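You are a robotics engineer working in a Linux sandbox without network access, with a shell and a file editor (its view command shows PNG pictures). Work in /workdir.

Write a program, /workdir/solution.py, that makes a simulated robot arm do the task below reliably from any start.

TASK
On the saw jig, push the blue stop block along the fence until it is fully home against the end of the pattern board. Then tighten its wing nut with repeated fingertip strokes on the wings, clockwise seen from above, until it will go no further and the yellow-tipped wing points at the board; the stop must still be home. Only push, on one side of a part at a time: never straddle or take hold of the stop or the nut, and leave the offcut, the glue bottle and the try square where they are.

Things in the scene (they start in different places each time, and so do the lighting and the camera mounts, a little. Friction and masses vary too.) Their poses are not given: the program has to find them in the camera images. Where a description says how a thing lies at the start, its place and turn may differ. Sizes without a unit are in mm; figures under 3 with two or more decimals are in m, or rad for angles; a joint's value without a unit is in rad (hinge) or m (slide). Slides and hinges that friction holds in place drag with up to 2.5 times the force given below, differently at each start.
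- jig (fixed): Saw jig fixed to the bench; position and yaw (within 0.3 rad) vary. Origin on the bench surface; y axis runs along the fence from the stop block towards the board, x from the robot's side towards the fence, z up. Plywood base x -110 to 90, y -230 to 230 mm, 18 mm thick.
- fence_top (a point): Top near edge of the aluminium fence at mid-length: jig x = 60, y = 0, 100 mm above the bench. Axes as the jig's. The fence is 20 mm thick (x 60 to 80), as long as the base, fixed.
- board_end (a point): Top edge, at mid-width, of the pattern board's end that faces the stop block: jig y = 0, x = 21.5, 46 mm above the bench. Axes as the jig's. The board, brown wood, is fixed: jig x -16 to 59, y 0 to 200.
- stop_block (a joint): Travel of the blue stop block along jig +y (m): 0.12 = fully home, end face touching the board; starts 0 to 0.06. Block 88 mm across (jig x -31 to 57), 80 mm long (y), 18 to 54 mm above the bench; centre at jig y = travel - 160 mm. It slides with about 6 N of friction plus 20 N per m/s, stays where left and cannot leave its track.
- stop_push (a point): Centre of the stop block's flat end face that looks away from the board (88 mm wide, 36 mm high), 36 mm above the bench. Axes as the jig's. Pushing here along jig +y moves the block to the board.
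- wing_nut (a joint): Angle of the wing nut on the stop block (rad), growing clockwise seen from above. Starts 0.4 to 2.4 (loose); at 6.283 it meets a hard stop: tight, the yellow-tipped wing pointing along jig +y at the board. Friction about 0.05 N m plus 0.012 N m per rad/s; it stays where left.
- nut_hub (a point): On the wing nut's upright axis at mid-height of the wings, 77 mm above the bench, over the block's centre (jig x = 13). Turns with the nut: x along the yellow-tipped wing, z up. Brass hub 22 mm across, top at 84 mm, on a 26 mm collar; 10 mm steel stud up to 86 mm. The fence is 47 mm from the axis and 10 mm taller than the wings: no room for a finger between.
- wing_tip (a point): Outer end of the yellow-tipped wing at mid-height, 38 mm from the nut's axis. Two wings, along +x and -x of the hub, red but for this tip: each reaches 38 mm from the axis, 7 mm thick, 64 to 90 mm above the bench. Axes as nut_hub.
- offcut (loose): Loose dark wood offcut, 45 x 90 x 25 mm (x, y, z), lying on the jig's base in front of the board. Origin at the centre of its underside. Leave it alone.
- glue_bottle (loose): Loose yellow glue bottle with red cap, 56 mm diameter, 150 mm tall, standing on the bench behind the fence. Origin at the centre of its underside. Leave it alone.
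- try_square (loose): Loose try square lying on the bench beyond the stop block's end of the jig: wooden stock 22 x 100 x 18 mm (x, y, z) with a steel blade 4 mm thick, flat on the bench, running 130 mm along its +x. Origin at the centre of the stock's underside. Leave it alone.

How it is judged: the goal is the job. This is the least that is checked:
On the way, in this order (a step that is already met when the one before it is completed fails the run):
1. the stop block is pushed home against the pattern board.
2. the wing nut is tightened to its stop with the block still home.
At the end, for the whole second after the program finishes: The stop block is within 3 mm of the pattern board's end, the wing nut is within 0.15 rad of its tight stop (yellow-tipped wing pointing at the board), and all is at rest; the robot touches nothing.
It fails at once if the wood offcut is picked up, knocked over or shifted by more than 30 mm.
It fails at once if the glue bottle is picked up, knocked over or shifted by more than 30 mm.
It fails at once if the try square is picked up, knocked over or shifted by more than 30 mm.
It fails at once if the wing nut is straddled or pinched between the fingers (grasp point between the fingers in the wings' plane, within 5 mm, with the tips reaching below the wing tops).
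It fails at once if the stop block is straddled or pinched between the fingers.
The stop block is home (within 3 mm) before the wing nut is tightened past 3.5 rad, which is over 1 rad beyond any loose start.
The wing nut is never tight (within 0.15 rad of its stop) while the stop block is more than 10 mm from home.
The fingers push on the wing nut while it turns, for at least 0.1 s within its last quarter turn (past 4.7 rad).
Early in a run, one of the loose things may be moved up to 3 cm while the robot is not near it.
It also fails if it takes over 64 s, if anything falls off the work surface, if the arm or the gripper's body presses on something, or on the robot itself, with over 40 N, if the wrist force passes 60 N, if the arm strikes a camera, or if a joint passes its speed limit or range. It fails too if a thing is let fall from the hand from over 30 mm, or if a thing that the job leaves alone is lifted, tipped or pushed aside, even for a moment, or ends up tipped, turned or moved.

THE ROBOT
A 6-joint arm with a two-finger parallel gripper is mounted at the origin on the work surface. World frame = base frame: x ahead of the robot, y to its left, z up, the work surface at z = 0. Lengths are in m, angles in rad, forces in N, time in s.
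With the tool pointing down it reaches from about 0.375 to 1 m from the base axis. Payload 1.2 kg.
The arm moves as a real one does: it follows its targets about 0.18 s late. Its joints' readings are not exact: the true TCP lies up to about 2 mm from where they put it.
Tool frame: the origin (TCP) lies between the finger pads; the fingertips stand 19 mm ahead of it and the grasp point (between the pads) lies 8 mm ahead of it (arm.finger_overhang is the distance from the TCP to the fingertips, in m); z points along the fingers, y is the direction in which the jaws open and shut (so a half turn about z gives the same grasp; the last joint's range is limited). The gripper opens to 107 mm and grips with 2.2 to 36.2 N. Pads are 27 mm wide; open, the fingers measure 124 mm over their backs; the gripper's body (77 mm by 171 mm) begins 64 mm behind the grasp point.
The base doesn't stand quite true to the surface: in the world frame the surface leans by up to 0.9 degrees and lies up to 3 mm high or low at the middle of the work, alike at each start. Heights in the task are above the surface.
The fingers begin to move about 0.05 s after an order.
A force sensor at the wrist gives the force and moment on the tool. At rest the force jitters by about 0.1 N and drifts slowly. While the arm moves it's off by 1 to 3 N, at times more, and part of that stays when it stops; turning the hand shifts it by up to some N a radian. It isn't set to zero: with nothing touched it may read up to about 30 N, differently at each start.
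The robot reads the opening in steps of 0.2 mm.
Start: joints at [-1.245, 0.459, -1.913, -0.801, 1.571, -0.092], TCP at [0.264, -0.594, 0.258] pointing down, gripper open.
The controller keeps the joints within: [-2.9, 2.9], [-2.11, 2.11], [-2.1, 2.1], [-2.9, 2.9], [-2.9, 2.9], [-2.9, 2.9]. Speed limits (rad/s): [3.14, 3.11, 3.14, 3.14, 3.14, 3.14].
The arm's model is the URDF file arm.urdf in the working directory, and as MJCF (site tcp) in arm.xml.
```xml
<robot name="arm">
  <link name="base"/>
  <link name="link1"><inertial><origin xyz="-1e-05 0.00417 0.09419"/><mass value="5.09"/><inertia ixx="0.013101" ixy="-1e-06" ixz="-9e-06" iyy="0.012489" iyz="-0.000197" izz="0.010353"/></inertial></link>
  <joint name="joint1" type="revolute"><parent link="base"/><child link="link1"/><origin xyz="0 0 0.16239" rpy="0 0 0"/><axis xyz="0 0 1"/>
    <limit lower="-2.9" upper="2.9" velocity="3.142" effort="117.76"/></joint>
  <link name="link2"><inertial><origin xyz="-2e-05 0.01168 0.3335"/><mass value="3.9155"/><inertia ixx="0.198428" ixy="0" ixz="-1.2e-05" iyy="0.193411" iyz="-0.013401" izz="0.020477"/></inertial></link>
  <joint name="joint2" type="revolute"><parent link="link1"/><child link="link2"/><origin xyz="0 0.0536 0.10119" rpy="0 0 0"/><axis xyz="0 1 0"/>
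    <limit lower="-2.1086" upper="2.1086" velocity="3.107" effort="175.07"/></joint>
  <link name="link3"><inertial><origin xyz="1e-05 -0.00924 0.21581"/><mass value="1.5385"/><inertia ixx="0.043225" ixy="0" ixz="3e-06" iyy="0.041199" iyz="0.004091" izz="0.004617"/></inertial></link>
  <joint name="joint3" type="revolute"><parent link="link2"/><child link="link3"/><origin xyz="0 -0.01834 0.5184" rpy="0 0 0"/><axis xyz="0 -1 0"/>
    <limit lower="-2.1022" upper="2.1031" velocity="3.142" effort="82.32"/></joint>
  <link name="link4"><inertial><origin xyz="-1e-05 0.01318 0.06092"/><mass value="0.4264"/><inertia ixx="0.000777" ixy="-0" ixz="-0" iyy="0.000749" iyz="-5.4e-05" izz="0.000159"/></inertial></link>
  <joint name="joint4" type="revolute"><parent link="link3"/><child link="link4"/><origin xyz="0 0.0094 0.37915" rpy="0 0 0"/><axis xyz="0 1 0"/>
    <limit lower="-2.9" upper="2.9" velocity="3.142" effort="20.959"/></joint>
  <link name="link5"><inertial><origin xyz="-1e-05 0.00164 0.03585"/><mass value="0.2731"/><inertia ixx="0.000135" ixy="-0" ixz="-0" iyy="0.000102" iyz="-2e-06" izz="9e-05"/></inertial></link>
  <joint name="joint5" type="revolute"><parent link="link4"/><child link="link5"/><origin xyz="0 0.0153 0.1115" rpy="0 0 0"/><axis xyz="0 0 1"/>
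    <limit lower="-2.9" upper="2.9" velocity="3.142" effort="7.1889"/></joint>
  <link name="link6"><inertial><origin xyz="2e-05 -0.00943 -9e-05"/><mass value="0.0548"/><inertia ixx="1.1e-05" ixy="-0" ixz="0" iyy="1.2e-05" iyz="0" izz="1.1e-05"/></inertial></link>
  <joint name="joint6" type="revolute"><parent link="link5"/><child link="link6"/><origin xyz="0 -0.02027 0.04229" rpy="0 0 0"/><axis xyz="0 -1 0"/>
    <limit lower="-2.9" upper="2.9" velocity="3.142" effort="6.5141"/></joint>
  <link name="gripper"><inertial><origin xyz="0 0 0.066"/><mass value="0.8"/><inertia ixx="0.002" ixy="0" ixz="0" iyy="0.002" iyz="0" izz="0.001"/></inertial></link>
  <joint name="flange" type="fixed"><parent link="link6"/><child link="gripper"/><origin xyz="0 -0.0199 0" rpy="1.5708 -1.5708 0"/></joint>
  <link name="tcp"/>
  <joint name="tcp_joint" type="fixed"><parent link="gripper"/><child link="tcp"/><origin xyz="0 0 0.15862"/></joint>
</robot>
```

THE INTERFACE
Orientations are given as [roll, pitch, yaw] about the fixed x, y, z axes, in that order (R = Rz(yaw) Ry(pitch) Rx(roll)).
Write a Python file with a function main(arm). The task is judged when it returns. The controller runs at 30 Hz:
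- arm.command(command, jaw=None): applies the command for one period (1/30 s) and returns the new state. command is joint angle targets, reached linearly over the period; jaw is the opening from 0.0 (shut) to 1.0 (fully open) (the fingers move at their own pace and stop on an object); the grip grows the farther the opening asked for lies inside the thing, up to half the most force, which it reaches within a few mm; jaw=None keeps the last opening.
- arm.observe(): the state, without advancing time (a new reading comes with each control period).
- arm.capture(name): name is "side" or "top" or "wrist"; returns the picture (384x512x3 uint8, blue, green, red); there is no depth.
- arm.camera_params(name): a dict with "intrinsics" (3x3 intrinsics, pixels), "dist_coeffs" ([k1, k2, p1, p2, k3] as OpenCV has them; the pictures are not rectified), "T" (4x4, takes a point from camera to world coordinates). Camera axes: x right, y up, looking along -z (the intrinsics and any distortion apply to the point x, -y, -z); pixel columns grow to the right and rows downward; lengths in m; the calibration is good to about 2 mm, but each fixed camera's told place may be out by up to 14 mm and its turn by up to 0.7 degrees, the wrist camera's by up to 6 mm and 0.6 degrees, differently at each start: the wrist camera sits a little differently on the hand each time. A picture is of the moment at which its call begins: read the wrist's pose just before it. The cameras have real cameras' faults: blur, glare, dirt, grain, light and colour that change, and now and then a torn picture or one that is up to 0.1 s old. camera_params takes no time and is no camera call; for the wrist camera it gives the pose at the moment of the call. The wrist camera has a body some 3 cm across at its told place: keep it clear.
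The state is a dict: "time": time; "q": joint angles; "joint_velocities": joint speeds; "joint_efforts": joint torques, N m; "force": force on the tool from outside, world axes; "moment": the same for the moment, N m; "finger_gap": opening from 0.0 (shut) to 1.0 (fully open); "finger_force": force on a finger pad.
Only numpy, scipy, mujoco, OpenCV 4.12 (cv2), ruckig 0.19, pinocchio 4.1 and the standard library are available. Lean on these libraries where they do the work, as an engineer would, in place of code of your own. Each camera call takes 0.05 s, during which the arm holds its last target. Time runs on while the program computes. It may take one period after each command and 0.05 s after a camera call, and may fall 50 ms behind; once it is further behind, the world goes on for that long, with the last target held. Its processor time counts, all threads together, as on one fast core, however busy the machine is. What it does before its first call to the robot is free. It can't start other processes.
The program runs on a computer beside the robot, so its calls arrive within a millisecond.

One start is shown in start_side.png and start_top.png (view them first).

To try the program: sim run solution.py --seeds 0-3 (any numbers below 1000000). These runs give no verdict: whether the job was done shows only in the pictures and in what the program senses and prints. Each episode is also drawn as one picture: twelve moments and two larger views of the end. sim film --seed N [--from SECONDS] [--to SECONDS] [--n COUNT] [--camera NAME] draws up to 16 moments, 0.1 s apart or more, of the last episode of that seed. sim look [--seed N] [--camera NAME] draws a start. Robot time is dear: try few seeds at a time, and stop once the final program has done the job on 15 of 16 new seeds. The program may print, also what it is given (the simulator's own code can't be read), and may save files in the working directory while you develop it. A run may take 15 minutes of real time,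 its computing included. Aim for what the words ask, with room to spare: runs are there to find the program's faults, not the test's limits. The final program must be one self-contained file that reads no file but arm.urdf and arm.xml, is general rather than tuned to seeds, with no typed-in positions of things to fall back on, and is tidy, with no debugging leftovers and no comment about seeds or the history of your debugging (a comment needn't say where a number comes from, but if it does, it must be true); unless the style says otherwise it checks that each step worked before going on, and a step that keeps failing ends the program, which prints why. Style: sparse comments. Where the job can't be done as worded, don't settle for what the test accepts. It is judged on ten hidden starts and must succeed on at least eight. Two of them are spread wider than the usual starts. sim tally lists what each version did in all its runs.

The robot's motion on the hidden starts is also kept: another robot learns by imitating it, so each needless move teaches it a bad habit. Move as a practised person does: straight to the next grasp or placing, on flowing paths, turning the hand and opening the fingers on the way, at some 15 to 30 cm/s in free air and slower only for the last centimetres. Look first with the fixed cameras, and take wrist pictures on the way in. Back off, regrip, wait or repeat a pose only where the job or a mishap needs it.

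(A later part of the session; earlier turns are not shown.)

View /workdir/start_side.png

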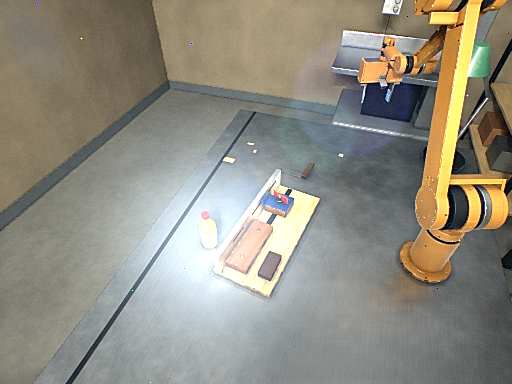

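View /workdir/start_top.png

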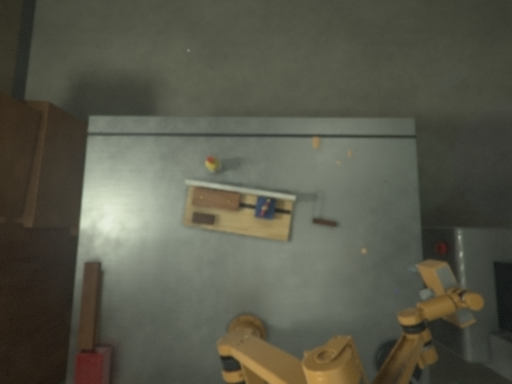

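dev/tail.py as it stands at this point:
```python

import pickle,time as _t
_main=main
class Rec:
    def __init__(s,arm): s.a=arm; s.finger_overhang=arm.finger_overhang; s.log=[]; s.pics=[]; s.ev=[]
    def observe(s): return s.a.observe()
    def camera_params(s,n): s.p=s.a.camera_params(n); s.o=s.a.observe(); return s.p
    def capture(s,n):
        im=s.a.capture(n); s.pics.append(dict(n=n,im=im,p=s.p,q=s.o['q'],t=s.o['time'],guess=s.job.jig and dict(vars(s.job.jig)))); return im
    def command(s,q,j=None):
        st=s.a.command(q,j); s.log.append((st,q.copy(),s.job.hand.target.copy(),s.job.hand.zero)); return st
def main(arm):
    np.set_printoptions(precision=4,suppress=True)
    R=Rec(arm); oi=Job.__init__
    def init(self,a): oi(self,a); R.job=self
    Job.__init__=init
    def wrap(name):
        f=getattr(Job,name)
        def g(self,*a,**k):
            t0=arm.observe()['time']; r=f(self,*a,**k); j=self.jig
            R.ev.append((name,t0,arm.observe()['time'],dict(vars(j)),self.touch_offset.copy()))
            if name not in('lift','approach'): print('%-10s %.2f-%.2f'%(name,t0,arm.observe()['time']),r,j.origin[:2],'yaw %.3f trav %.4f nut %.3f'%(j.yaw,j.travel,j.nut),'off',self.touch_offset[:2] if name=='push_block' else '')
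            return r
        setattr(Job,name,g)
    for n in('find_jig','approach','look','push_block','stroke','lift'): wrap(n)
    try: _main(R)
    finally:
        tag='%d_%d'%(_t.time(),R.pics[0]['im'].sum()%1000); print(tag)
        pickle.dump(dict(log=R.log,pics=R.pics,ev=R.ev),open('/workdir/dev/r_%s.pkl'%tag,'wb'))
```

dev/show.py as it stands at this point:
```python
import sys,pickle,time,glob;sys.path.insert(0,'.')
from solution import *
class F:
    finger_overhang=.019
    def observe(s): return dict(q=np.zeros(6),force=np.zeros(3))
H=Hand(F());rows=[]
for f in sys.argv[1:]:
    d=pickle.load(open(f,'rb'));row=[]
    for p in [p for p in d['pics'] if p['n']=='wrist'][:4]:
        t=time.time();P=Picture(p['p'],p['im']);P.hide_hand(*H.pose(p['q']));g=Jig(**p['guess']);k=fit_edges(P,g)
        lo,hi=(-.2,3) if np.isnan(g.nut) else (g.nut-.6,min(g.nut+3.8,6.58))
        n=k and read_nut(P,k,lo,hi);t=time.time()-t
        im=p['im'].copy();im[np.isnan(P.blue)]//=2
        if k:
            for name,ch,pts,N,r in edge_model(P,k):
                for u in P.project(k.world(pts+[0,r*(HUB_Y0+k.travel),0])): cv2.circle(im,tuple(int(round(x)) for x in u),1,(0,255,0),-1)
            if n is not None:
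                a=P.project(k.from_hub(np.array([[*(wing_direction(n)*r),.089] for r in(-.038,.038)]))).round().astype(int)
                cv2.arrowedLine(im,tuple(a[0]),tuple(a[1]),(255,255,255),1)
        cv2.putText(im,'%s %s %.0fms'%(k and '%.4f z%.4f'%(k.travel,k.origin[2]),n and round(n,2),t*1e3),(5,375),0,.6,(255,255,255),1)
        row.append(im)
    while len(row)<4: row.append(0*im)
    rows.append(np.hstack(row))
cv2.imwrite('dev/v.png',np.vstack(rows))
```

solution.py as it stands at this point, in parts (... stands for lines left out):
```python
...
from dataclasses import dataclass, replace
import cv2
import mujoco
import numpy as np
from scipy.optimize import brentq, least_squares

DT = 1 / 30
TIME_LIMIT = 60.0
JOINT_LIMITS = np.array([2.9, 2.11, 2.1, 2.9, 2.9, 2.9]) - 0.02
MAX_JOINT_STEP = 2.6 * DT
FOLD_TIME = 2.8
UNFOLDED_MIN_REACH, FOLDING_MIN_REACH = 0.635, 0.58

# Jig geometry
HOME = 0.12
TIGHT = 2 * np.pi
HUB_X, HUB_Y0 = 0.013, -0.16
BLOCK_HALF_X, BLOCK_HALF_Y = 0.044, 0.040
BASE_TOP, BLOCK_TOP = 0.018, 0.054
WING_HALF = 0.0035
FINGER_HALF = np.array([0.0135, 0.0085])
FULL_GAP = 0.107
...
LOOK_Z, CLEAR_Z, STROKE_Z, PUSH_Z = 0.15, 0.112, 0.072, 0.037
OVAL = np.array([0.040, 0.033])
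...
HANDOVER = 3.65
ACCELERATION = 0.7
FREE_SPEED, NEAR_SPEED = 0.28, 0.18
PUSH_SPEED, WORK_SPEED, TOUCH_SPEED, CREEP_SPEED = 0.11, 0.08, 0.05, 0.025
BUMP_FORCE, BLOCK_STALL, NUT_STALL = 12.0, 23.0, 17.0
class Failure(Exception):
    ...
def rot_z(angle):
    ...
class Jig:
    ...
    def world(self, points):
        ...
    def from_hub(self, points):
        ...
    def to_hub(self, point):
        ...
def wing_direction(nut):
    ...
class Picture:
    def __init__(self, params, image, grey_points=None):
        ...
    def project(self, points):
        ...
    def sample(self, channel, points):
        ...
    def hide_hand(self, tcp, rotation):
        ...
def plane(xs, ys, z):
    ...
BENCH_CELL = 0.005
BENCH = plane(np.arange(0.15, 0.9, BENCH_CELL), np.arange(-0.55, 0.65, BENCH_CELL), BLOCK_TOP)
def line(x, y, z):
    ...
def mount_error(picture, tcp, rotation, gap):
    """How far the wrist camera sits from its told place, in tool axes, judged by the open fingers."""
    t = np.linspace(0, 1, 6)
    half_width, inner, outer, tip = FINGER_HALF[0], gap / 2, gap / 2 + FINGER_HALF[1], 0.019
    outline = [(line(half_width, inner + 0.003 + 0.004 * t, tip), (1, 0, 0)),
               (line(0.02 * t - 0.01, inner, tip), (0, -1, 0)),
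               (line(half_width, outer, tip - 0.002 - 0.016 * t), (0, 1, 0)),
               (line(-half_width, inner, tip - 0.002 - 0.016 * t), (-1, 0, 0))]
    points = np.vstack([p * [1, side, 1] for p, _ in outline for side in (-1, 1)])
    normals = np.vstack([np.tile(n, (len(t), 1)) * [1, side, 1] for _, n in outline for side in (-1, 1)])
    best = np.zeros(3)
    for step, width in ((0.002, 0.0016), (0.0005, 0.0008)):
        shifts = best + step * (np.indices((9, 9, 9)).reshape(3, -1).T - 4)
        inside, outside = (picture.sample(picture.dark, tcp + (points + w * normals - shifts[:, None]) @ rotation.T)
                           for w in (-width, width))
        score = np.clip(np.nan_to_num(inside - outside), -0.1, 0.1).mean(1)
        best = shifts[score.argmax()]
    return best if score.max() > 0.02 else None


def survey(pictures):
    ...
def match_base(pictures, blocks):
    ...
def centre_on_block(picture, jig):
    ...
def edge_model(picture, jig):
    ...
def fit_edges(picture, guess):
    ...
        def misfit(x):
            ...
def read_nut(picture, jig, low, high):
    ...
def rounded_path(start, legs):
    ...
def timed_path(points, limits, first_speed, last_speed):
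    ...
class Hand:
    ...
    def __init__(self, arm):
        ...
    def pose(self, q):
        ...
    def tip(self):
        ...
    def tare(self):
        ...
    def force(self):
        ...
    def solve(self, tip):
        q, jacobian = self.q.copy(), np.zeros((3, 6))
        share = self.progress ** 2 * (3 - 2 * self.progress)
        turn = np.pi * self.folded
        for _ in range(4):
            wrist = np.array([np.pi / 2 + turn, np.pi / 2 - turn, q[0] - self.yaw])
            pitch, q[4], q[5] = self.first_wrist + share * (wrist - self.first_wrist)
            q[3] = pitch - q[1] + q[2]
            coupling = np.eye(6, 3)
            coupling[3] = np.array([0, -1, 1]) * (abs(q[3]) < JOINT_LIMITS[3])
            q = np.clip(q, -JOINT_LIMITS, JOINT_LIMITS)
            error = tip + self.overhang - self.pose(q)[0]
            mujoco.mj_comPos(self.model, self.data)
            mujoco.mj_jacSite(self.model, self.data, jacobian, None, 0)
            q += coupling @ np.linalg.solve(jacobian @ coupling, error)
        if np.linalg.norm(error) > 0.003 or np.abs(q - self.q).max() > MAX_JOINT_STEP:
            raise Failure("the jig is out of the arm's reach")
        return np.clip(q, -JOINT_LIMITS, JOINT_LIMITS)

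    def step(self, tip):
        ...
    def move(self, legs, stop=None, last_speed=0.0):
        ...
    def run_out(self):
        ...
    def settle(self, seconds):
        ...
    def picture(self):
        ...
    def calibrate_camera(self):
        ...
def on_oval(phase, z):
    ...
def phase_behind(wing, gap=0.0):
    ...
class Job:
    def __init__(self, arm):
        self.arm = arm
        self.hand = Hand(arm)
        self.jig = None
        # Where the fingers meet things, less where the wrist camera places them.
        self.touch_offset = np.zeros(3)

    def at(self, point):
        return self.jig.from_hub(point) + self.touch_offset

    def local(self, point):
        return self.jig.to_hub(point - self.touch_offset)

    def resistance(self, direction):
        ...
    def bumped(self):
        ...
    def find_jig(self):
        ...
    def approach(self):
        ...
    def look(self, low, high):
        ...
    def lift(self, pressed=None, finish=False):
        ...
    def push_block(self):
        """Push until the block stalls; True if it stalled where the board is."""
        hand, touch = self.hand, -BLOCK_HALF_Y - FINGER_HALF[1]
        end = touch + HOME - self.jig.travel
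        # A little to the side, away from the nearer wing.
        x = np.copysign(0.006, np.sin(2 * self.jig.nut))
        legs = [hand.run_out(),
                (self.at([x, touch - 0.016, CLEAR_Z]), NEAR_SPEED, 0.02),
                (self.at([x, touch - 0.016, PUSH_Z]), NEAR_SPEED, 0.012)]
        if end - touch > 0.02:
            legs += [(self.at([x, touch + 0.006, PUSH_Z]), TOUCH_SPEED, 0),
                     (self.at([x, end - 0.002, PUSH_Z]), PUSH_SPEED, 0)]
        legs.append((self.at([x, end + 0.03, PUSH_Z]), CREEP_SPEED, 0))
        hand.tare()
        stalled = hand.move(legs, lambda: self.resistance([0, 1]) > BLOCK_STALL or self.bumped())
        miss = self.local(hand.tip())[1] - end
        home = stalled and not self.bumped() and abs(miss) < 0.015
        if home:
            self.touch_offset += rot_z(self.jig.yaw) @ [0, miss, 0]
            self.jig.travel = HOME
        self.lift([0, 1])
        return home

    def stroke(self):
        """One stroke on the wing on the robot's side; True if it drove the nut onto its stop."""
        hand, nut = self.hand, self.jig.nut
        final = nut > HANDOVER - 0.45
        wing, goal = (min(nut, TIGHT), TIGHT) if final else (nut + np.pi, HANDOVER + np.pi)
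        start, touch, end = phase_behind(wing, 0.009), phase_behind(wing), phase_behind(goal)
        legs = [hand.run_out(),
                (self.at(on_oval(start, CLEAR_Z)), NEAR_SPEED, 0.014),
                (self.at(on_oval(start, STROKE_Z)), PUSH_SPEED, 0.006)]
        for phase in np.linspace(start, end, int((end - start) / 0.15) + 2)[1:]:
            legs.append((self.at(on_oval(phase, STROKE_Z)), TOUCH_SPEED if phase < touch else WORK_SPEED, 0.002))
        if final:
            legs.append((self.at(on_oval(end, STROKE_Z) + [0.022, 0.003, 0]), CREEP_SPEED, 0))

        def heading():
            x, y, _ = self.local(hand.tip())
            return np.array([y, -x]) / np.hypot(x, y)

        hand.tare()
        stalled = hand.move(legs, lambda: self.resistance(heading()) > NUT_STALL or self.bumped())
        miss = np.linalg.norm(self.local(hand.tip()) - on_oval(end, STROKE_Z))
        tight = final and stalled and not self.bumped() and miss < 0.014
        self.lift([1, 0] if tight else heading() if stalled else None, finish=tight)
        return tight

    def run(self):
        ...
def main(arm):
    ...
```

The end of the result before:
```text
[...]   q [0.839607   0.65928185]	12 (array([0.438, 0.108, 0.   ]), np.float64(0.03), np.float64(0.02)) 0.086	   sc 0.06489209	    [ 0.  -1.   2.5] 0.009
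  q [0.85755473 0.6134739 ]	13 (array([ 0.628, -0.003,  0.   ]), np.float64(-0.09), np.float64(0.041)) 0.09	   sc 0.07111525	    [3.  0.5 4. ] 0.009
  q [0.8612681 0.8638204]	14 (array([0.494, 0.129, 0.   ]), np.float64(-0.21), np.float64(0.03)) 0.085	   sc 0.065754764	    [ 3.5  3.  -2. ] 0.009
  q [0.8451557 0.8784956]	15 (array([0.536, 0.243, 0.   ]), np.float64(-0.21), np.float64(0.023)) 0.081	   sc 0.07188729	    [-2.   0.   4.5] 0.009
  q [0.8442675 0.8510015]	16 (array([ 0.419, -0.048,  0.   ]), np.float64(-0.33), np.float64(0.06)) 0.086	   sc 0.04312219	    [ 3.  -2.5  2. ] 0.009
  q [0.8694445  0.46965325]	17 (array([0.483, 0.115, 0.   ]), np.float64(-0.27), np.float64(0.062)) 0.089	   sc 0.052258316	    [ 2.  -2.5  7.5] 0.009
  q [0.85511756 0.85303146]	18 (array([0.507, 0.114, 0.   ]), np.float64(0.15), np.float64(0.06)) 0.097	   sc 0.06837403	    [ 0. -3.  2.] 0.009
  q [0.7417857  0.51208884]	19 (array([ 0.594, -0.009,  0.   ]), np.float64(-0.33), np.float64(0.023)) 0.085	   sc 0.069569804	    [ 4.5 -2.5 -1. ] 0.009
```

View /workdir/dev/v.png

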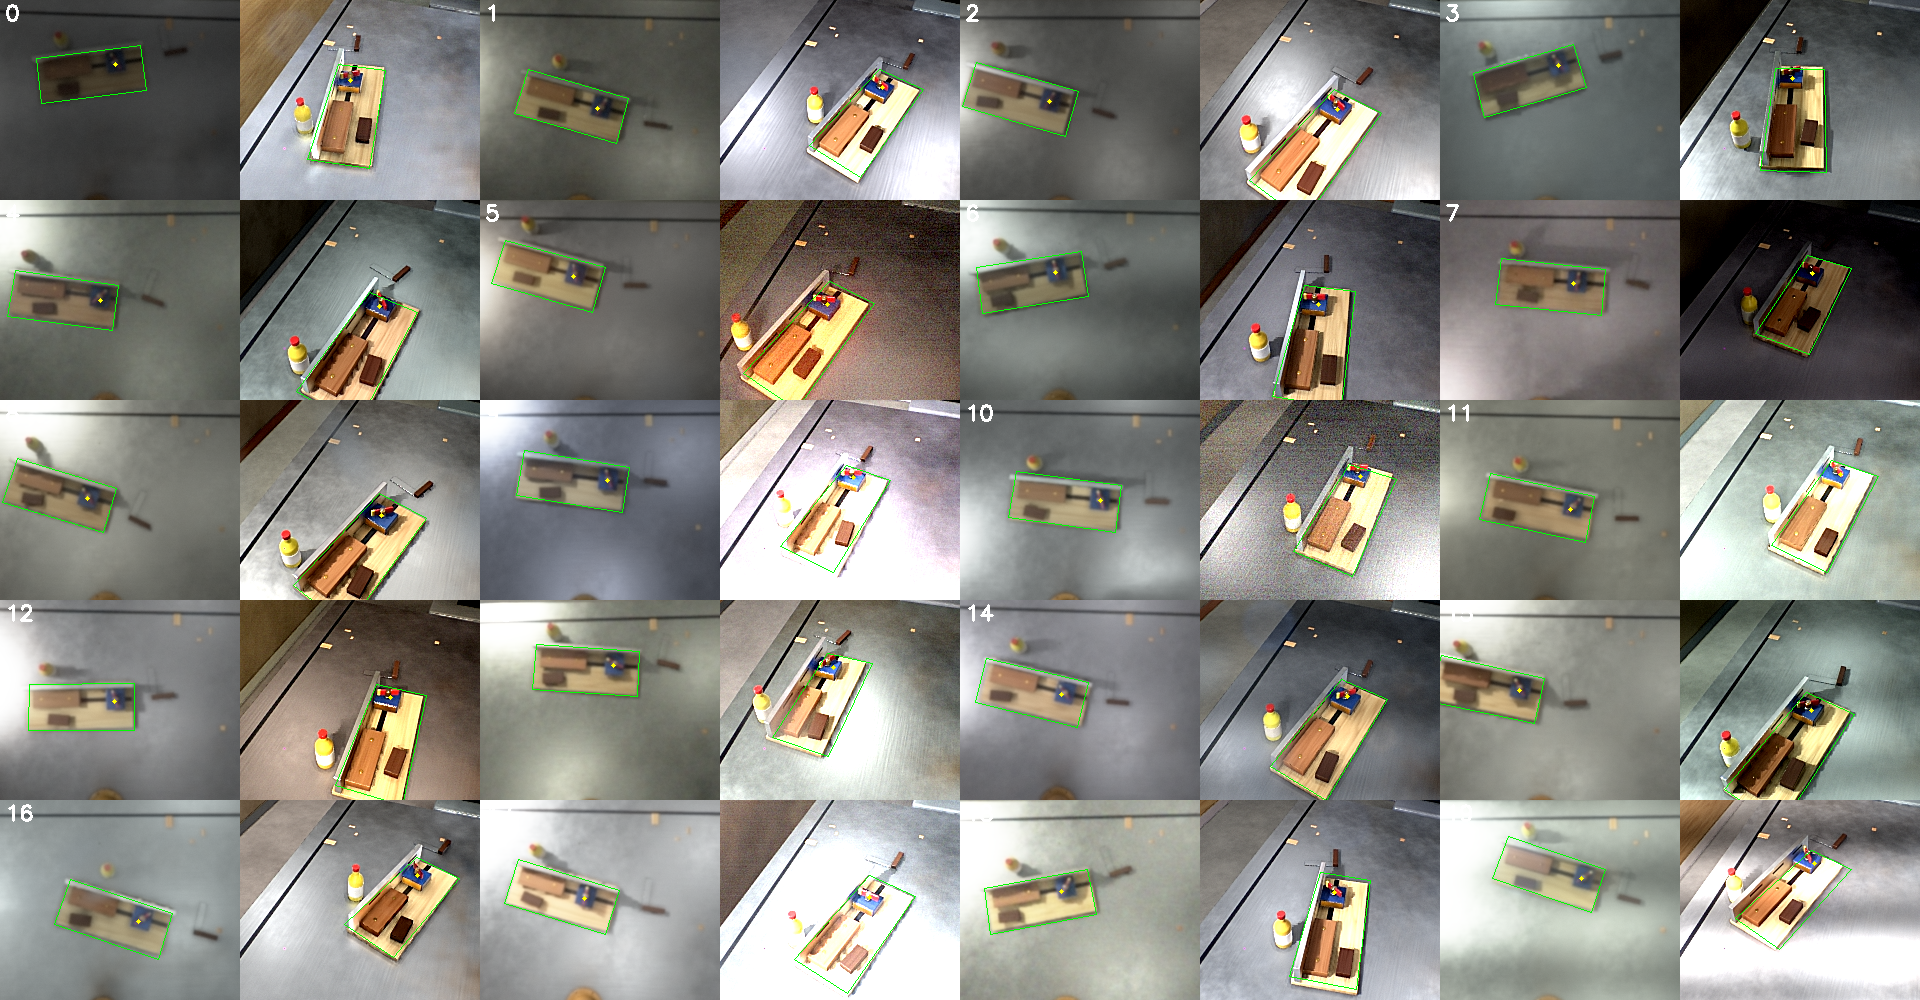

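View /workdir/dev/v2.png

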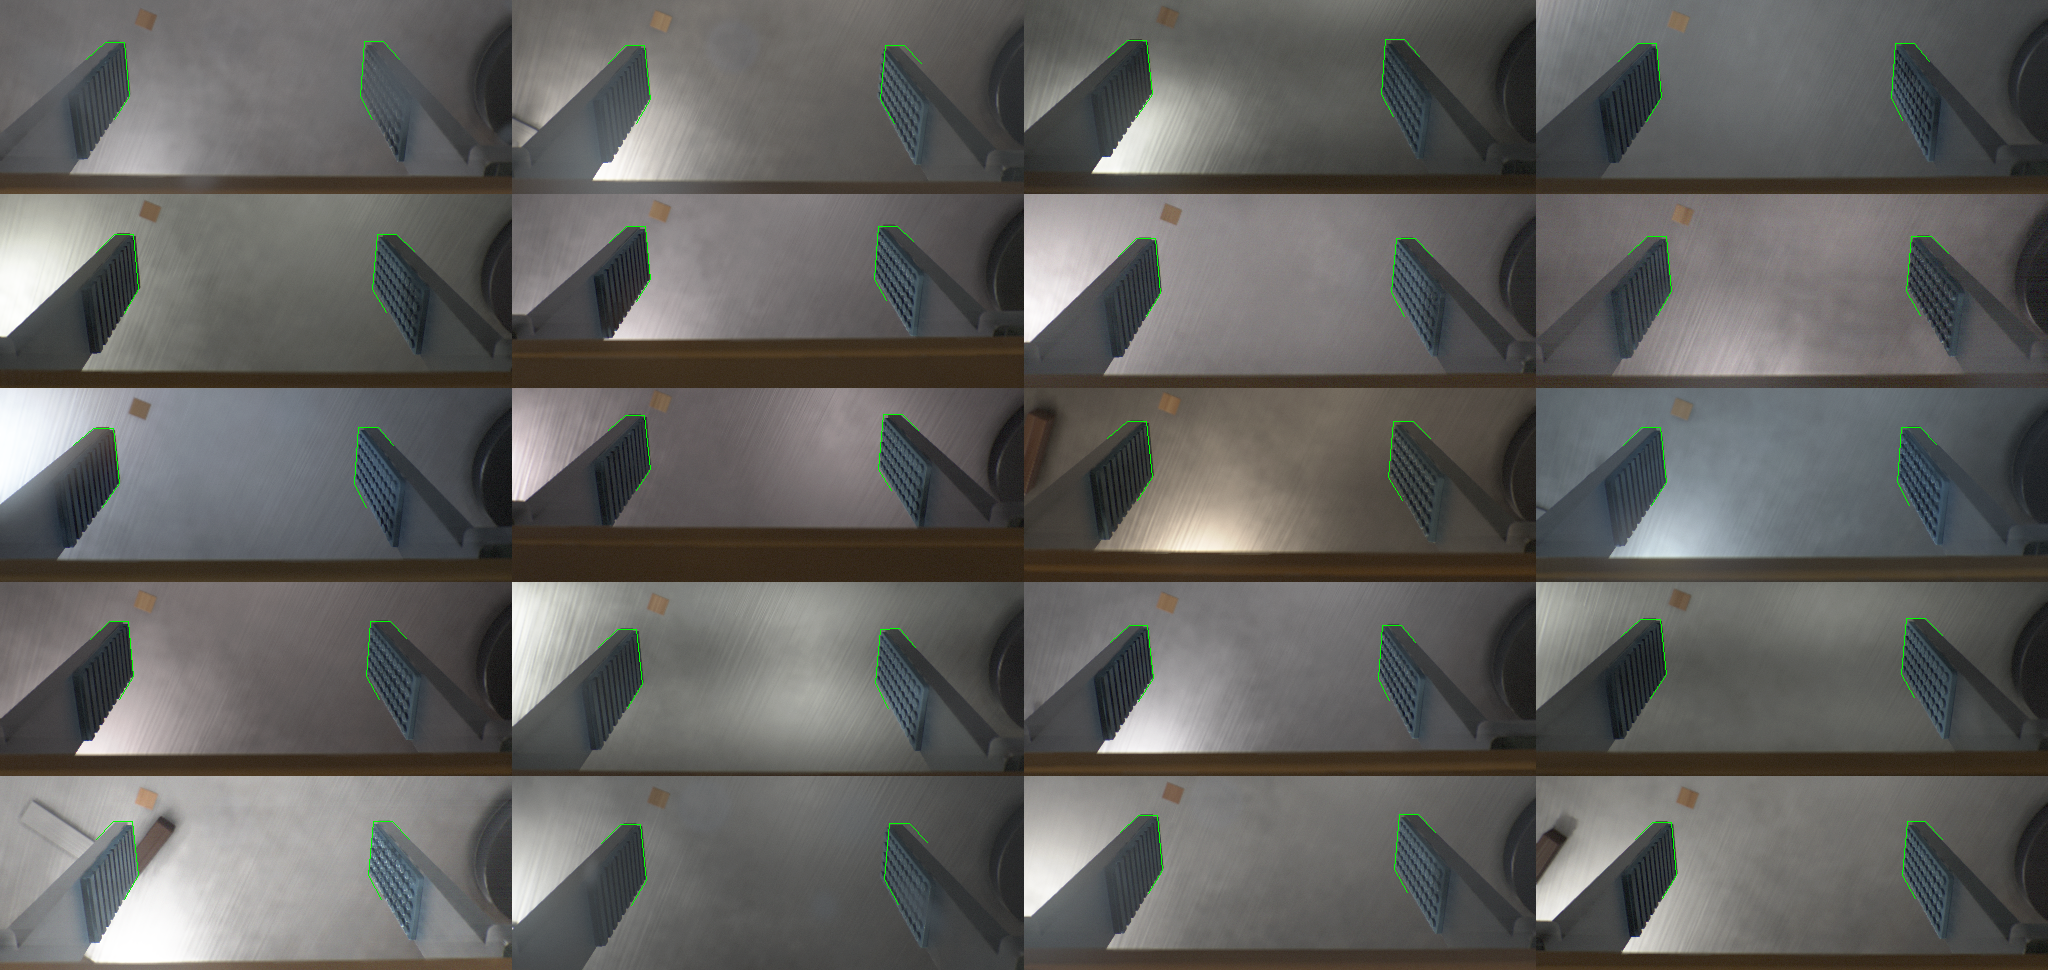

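```bash
cd /workdir; rm dev/solution.py; python3 - <<'E'
import re
s=open('solution.py').read()
def rep(a,b):
    global s
    assert s.count(a)==1,a
    s=s.replace(a,b)
rep('''        # Where the fingers meet things, less where the wrist camera places them.
        self.touch_offset = np.zeros(3)
''','')
rep("self.jig.from_hub(point) + self.touch_offset","self.jig.from_hub(point)")
rep("point - self.touch_offset","point")
rep('''            self.touch_offset += rot_z(self.jig.yaw) @ [0, miss, 0]
''','')
rep("abs(miss) < 0.015","abs(miss) < 0.008")
rep("miss < 0.014","miss < 0.012")
rep("score.max() > 0.02 else","score.max() > 0.015 else")
rep("0.635, 0.58","0.645, 0.57")
rep('''        if np.linalg.norm(error) > 0.003 or''','''        allowed = 0.003 if self.progress == 1 else 0.03
        if np.linalg.norm(error) > allowed or''')
open('solution.py','w').write(s)
s=open('dev/tail.py').read()
s=s.replace("self.touch_offset.copy()","self.hand.camera_error.copy()").replace("'off',self.touch_offset[:2] if name=='push_block' else ''","self.hand.camera_error*1e3 if name=='push_block' else ''")
s=s.replace("t0=arm.observe()['time']; r=","t0=arm.observe()['time']\n            if name=='lift': print('           tip',self.local(self.hand.tip())*1e3,'F',self.hand.force().round(1))\n            r=")
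s=s.replace("guess=s.job.jig","ce=s.job.hand.camera_error,guess=s.job.jig")
open('dev/tail.py','w').write(s)
s=open('dev/show.py').read()
s=s.replace("=='wrist'][:4]","=='wrist'][1:5]").replace("P.hide_hand(","P.eye=P.eye+H.pose(p['q'])[1]@p['ce'];P.hide_hand(")
open('dev/show.py','w').write(s)
E
cat > dev/mc.py <<'E'
exec(open('dev/kin.py').read().split("for x in")[0])
rng=np.random.default_rng(0);bad=0;M=0
for n in range(300):
    x,y,yaw,tr=rng.uniform([.37,-.13,-.4,0],[.68,.33,.4,.06])
    a=Fake();J=Job(a);J.jig=Jig(np.array([x,y,0])+np.r_[rng.normal(0,.008,2),0],yaw,tr,1.);J.hand.yaw=J.hand.wanted_yaw=yaw
    try:
        J.approach();tilt=np.arccos(-J.hand.pose(a.q)[1][2,2]);J.jig.origin=np.array([x,y,0]);J.push_block();J.jig.travel=HOME;J.stroke();J.jig.nut=3.65;J.stroke()
        M=max(M,abs(np.diff(a.Q,axis=0)).max()*30)
        if tilt>.2: print('tilt',np.array([x,y,yaw,tr,tilt]))
    except Failure as e: bad+=1;print(np.array([x,y,yaw,tr]),J.hand.folded,round(a.t,2),a.q)
print(bad,M)
E
python3 dev/mc.py; mv dev/r_* dev/old; cat solution.py dev/tail.py > dev/run.py; sim run dev/run.py --seeds 3-6;python3 dev/show.py dev/r_*
```

View /workdir/dev/v.png

```text
0 2.246362245993001
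seed 3: ran (14.59 s, 0.11 s of it while the program computed)
  peaks (forces smoothed over 0.04 s; joint_speed as a share of its limit): {'wrist_N': 29.64, 'joint_speed': 0.62}
  printed:
    find_jig   0.00-0.21 None [0.4377 0.1082] yaw 0.030 trav 0.0199 nut nan 
    look       3.19-3.24 None [0.4415 0.1233] yaw 0.061 trav 0.0058 nut 1.285 
               tip [  7.3922 -47.2362  36.6771] F [  5.7 -23.3   0.2]
    push_block 3.24-6.61 True [0.4415 0.1233] yaw 0.061 trav 0.1200 nut 1.285 [-0.5 -1.   3.5]
    look       6.61-6.66 None [0.4426 0.1226] yaw 0.073 trav 0.1214 nut 1.280 
               tip [-14.755   30.4113  72.8593] F [-4.2 -3.2 -0.7]
    stroke     6.66-9.16 False [0.4426 0.1226] yaw 0.073 trav 0.1214 nut 1.280 
    look       9.16-9.21 None [0.4446 0.1228] yaw 0.065 trav 0.1231 nut 3.275 
               tip [-15.8151  29.977   72.5437] F [-15.6  -9.1   0.8]
    stroke     9.21-13.04 True [0.4446 0.1228] yaw 0.065 trav 0.1231 nut 3.275 
    look       13.04-13.09 None [0.4442 0.1228] yaw 0.066 trav 0.1230 nut 6.275 
    Done: the stop block is home and the wing nut is tight.
    1799215462_704
seed 4: ran (14.47 s, 0.05 s of it while the program computed)
  peaks (forces smoothed over 0.04 s; joint_speed as a share of its limit): {'wrist_N': 29.32, 'joint_speed': 0.64}
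  printed:
    find_jig   0.00-0.15 None [0.5958 0.1698] yaw -0.270 trav 0.0520 nut nan 
    look       3.27-3.32 None [0.6113 0.1729] yaw -0.232 trav 0.0371 nut 1.165 
               tip [  7.6661 -47.6627  37.2675] F [ -4.9 -24.6  -1.1]
    push_block 3.32-6.55 True [0.6113 0.1729] yaw -0.232 trav 0.1200 nut 1.165 [-1. -1. -4.]
    look       6.55-6.60 None [0.6116 0.1717] yaw -0.222 trav 0.1213 nut 1.160 
               tip [-13.8069  31.4436  71.5776] F [-6.  -2.7  0.1]
    stroke     6.60-9.17 False [0.6116 0.1717] yaw -0.222 trav 0.1213 nut 1.160 
    look       9.17-9.22 None [0.614  0.1712] yaw -0.230 trav 0.1226 nut 3.500 
               tip [-16.0136  30.3966  71.4115] F [-17.7  -3.3  -1. ]
    stroke     9.22-12.92 True [0.614  0.1712] yaw -0.230 trav 0.1226 nut 3.500 
    look       12.92-12.97 None [0.6138 0.1713] yaw -0.229 trav 0.1225 nut 6.290 
    Done: the stop block is home and the wing nut is tight.
    1799215461_446
seed 5: ran (14.62 s, 0.07 s of it while the program computed)
  peaks (forces smoothed over 0.04 s; joint_speed as a share of its limit): {'wrist_N': 30.7, 'joint_speed': 0.64}
  printed:
    find_jig   0.00-0.17 None [0.566  0.0423] yaw -0.180 trav 0.0174 nut nan 
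    look       3.12-3.17 None [0.5645 0.0504] yaw -0.122 trav 0.0035 nut 1.165 
               tip [  6.7557 -48.4093  36.7892] F [ -1.7 -24.9  -4. ]
    push_block 3.17-6.63 True [0.5645 0.0504] yaw -0.122 trav 0.1200 nut 1.165 [-4.5 -2.  -1.5]
    look       6.63-6.68 None [0.5652 0.05  ] yaw -0.113 trav 0.1203 nut 1.145 
               tip [-13.1267  30.8055  71.8118] F [-4.4 -2.8  0.2]
    stroke     6.68-9.25 False [0.5652 0.05  ] yaw -0.113 trav 0.1203 nut 1.145 
    look       9.25-9.30 None [0.5666 0.0499] yaw -0.116 trav 0.1214 nut 3.380 
               tip [-15.759   29.7966  71.6819] F [-19.   -4.3   0.3]
    stroke     9.30-13.07 True [0.5666 0.0499] yaw -0.116 trav 0.1214 nut 3.380 
    look       13.07-13.12 None [0.566  0.0499] yaw -0.116 trav 0.1220 nut 6.245 
    Done: the stop block is home and the wing nut is tight.
    1799215460_997
seed 6: ran (13.77 s, 0.08 s of it while the program computed)
  peaks (forces smoothed over 0.04 s; joint_speed as a share of its limit): {'wrist_N': 27.37, 'joint_speed': 0.65}
  printed:
    find_jig   0.00-0.18 None [ 0.5509 -0.0427] yaw -0.090 trav 0.0674 nut nan 
    look       3.13-3.18 None [ 0.5569 -0.0461] yaw -0.057 trav 0.0590 nut 1.675 
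               tip [ -4.975  -48.4352  36.8132] F [  1.5 -23.9  -2.6]
    push_block 3.18-6.05 True [ 0.5569 -0.0461] yaw -0.057 trav 0.1200 nut 1.675 [ 0.5 -2.5  4.5]
    look       6.05-6.10 None [ 0.5574 -0.047 ] yaw -0.051 trav 0.1203 nut 1.640 
               tip [-13.1703  30.8173  71.9999] F [-5.4 -4.4 -0.5]
    stroke     6.10-8.43 False [ 0.5574 -0.047 ] yaw -0.051 trav 0.1203 nut 1.640 
    look       8.43-8.48 None [ 0.5595 -0.0471] yaw -0.056 trav 0.1219 nut 3.470 
               tip [-15.4382  30.1076  71.827 ] F [-16.3  -6.8   3.6]
    stroke     8.48-12.22 True [ 0.5595 -0.0471] yaw -0.056 trav 0.1219 nut 3.470 
    look       12.22-12.27 None [ 0.5593 -0.0471] yaw -0.055 trav 0.1220 nut 6.275 
    Done: the stop block is home and the wing nut is tight.
    1799215460_193
seed 3 drawn, picture: /workdir/pics/film_36_3.png
seed 4 drawn, picture: /workdir/pics/film_36_4.png
seed 5 drawn, picture: /workdir/pics/film_36_5.png
seed 6 drawn, picture: /workdir/pics/film_36_6.png
4 run
```

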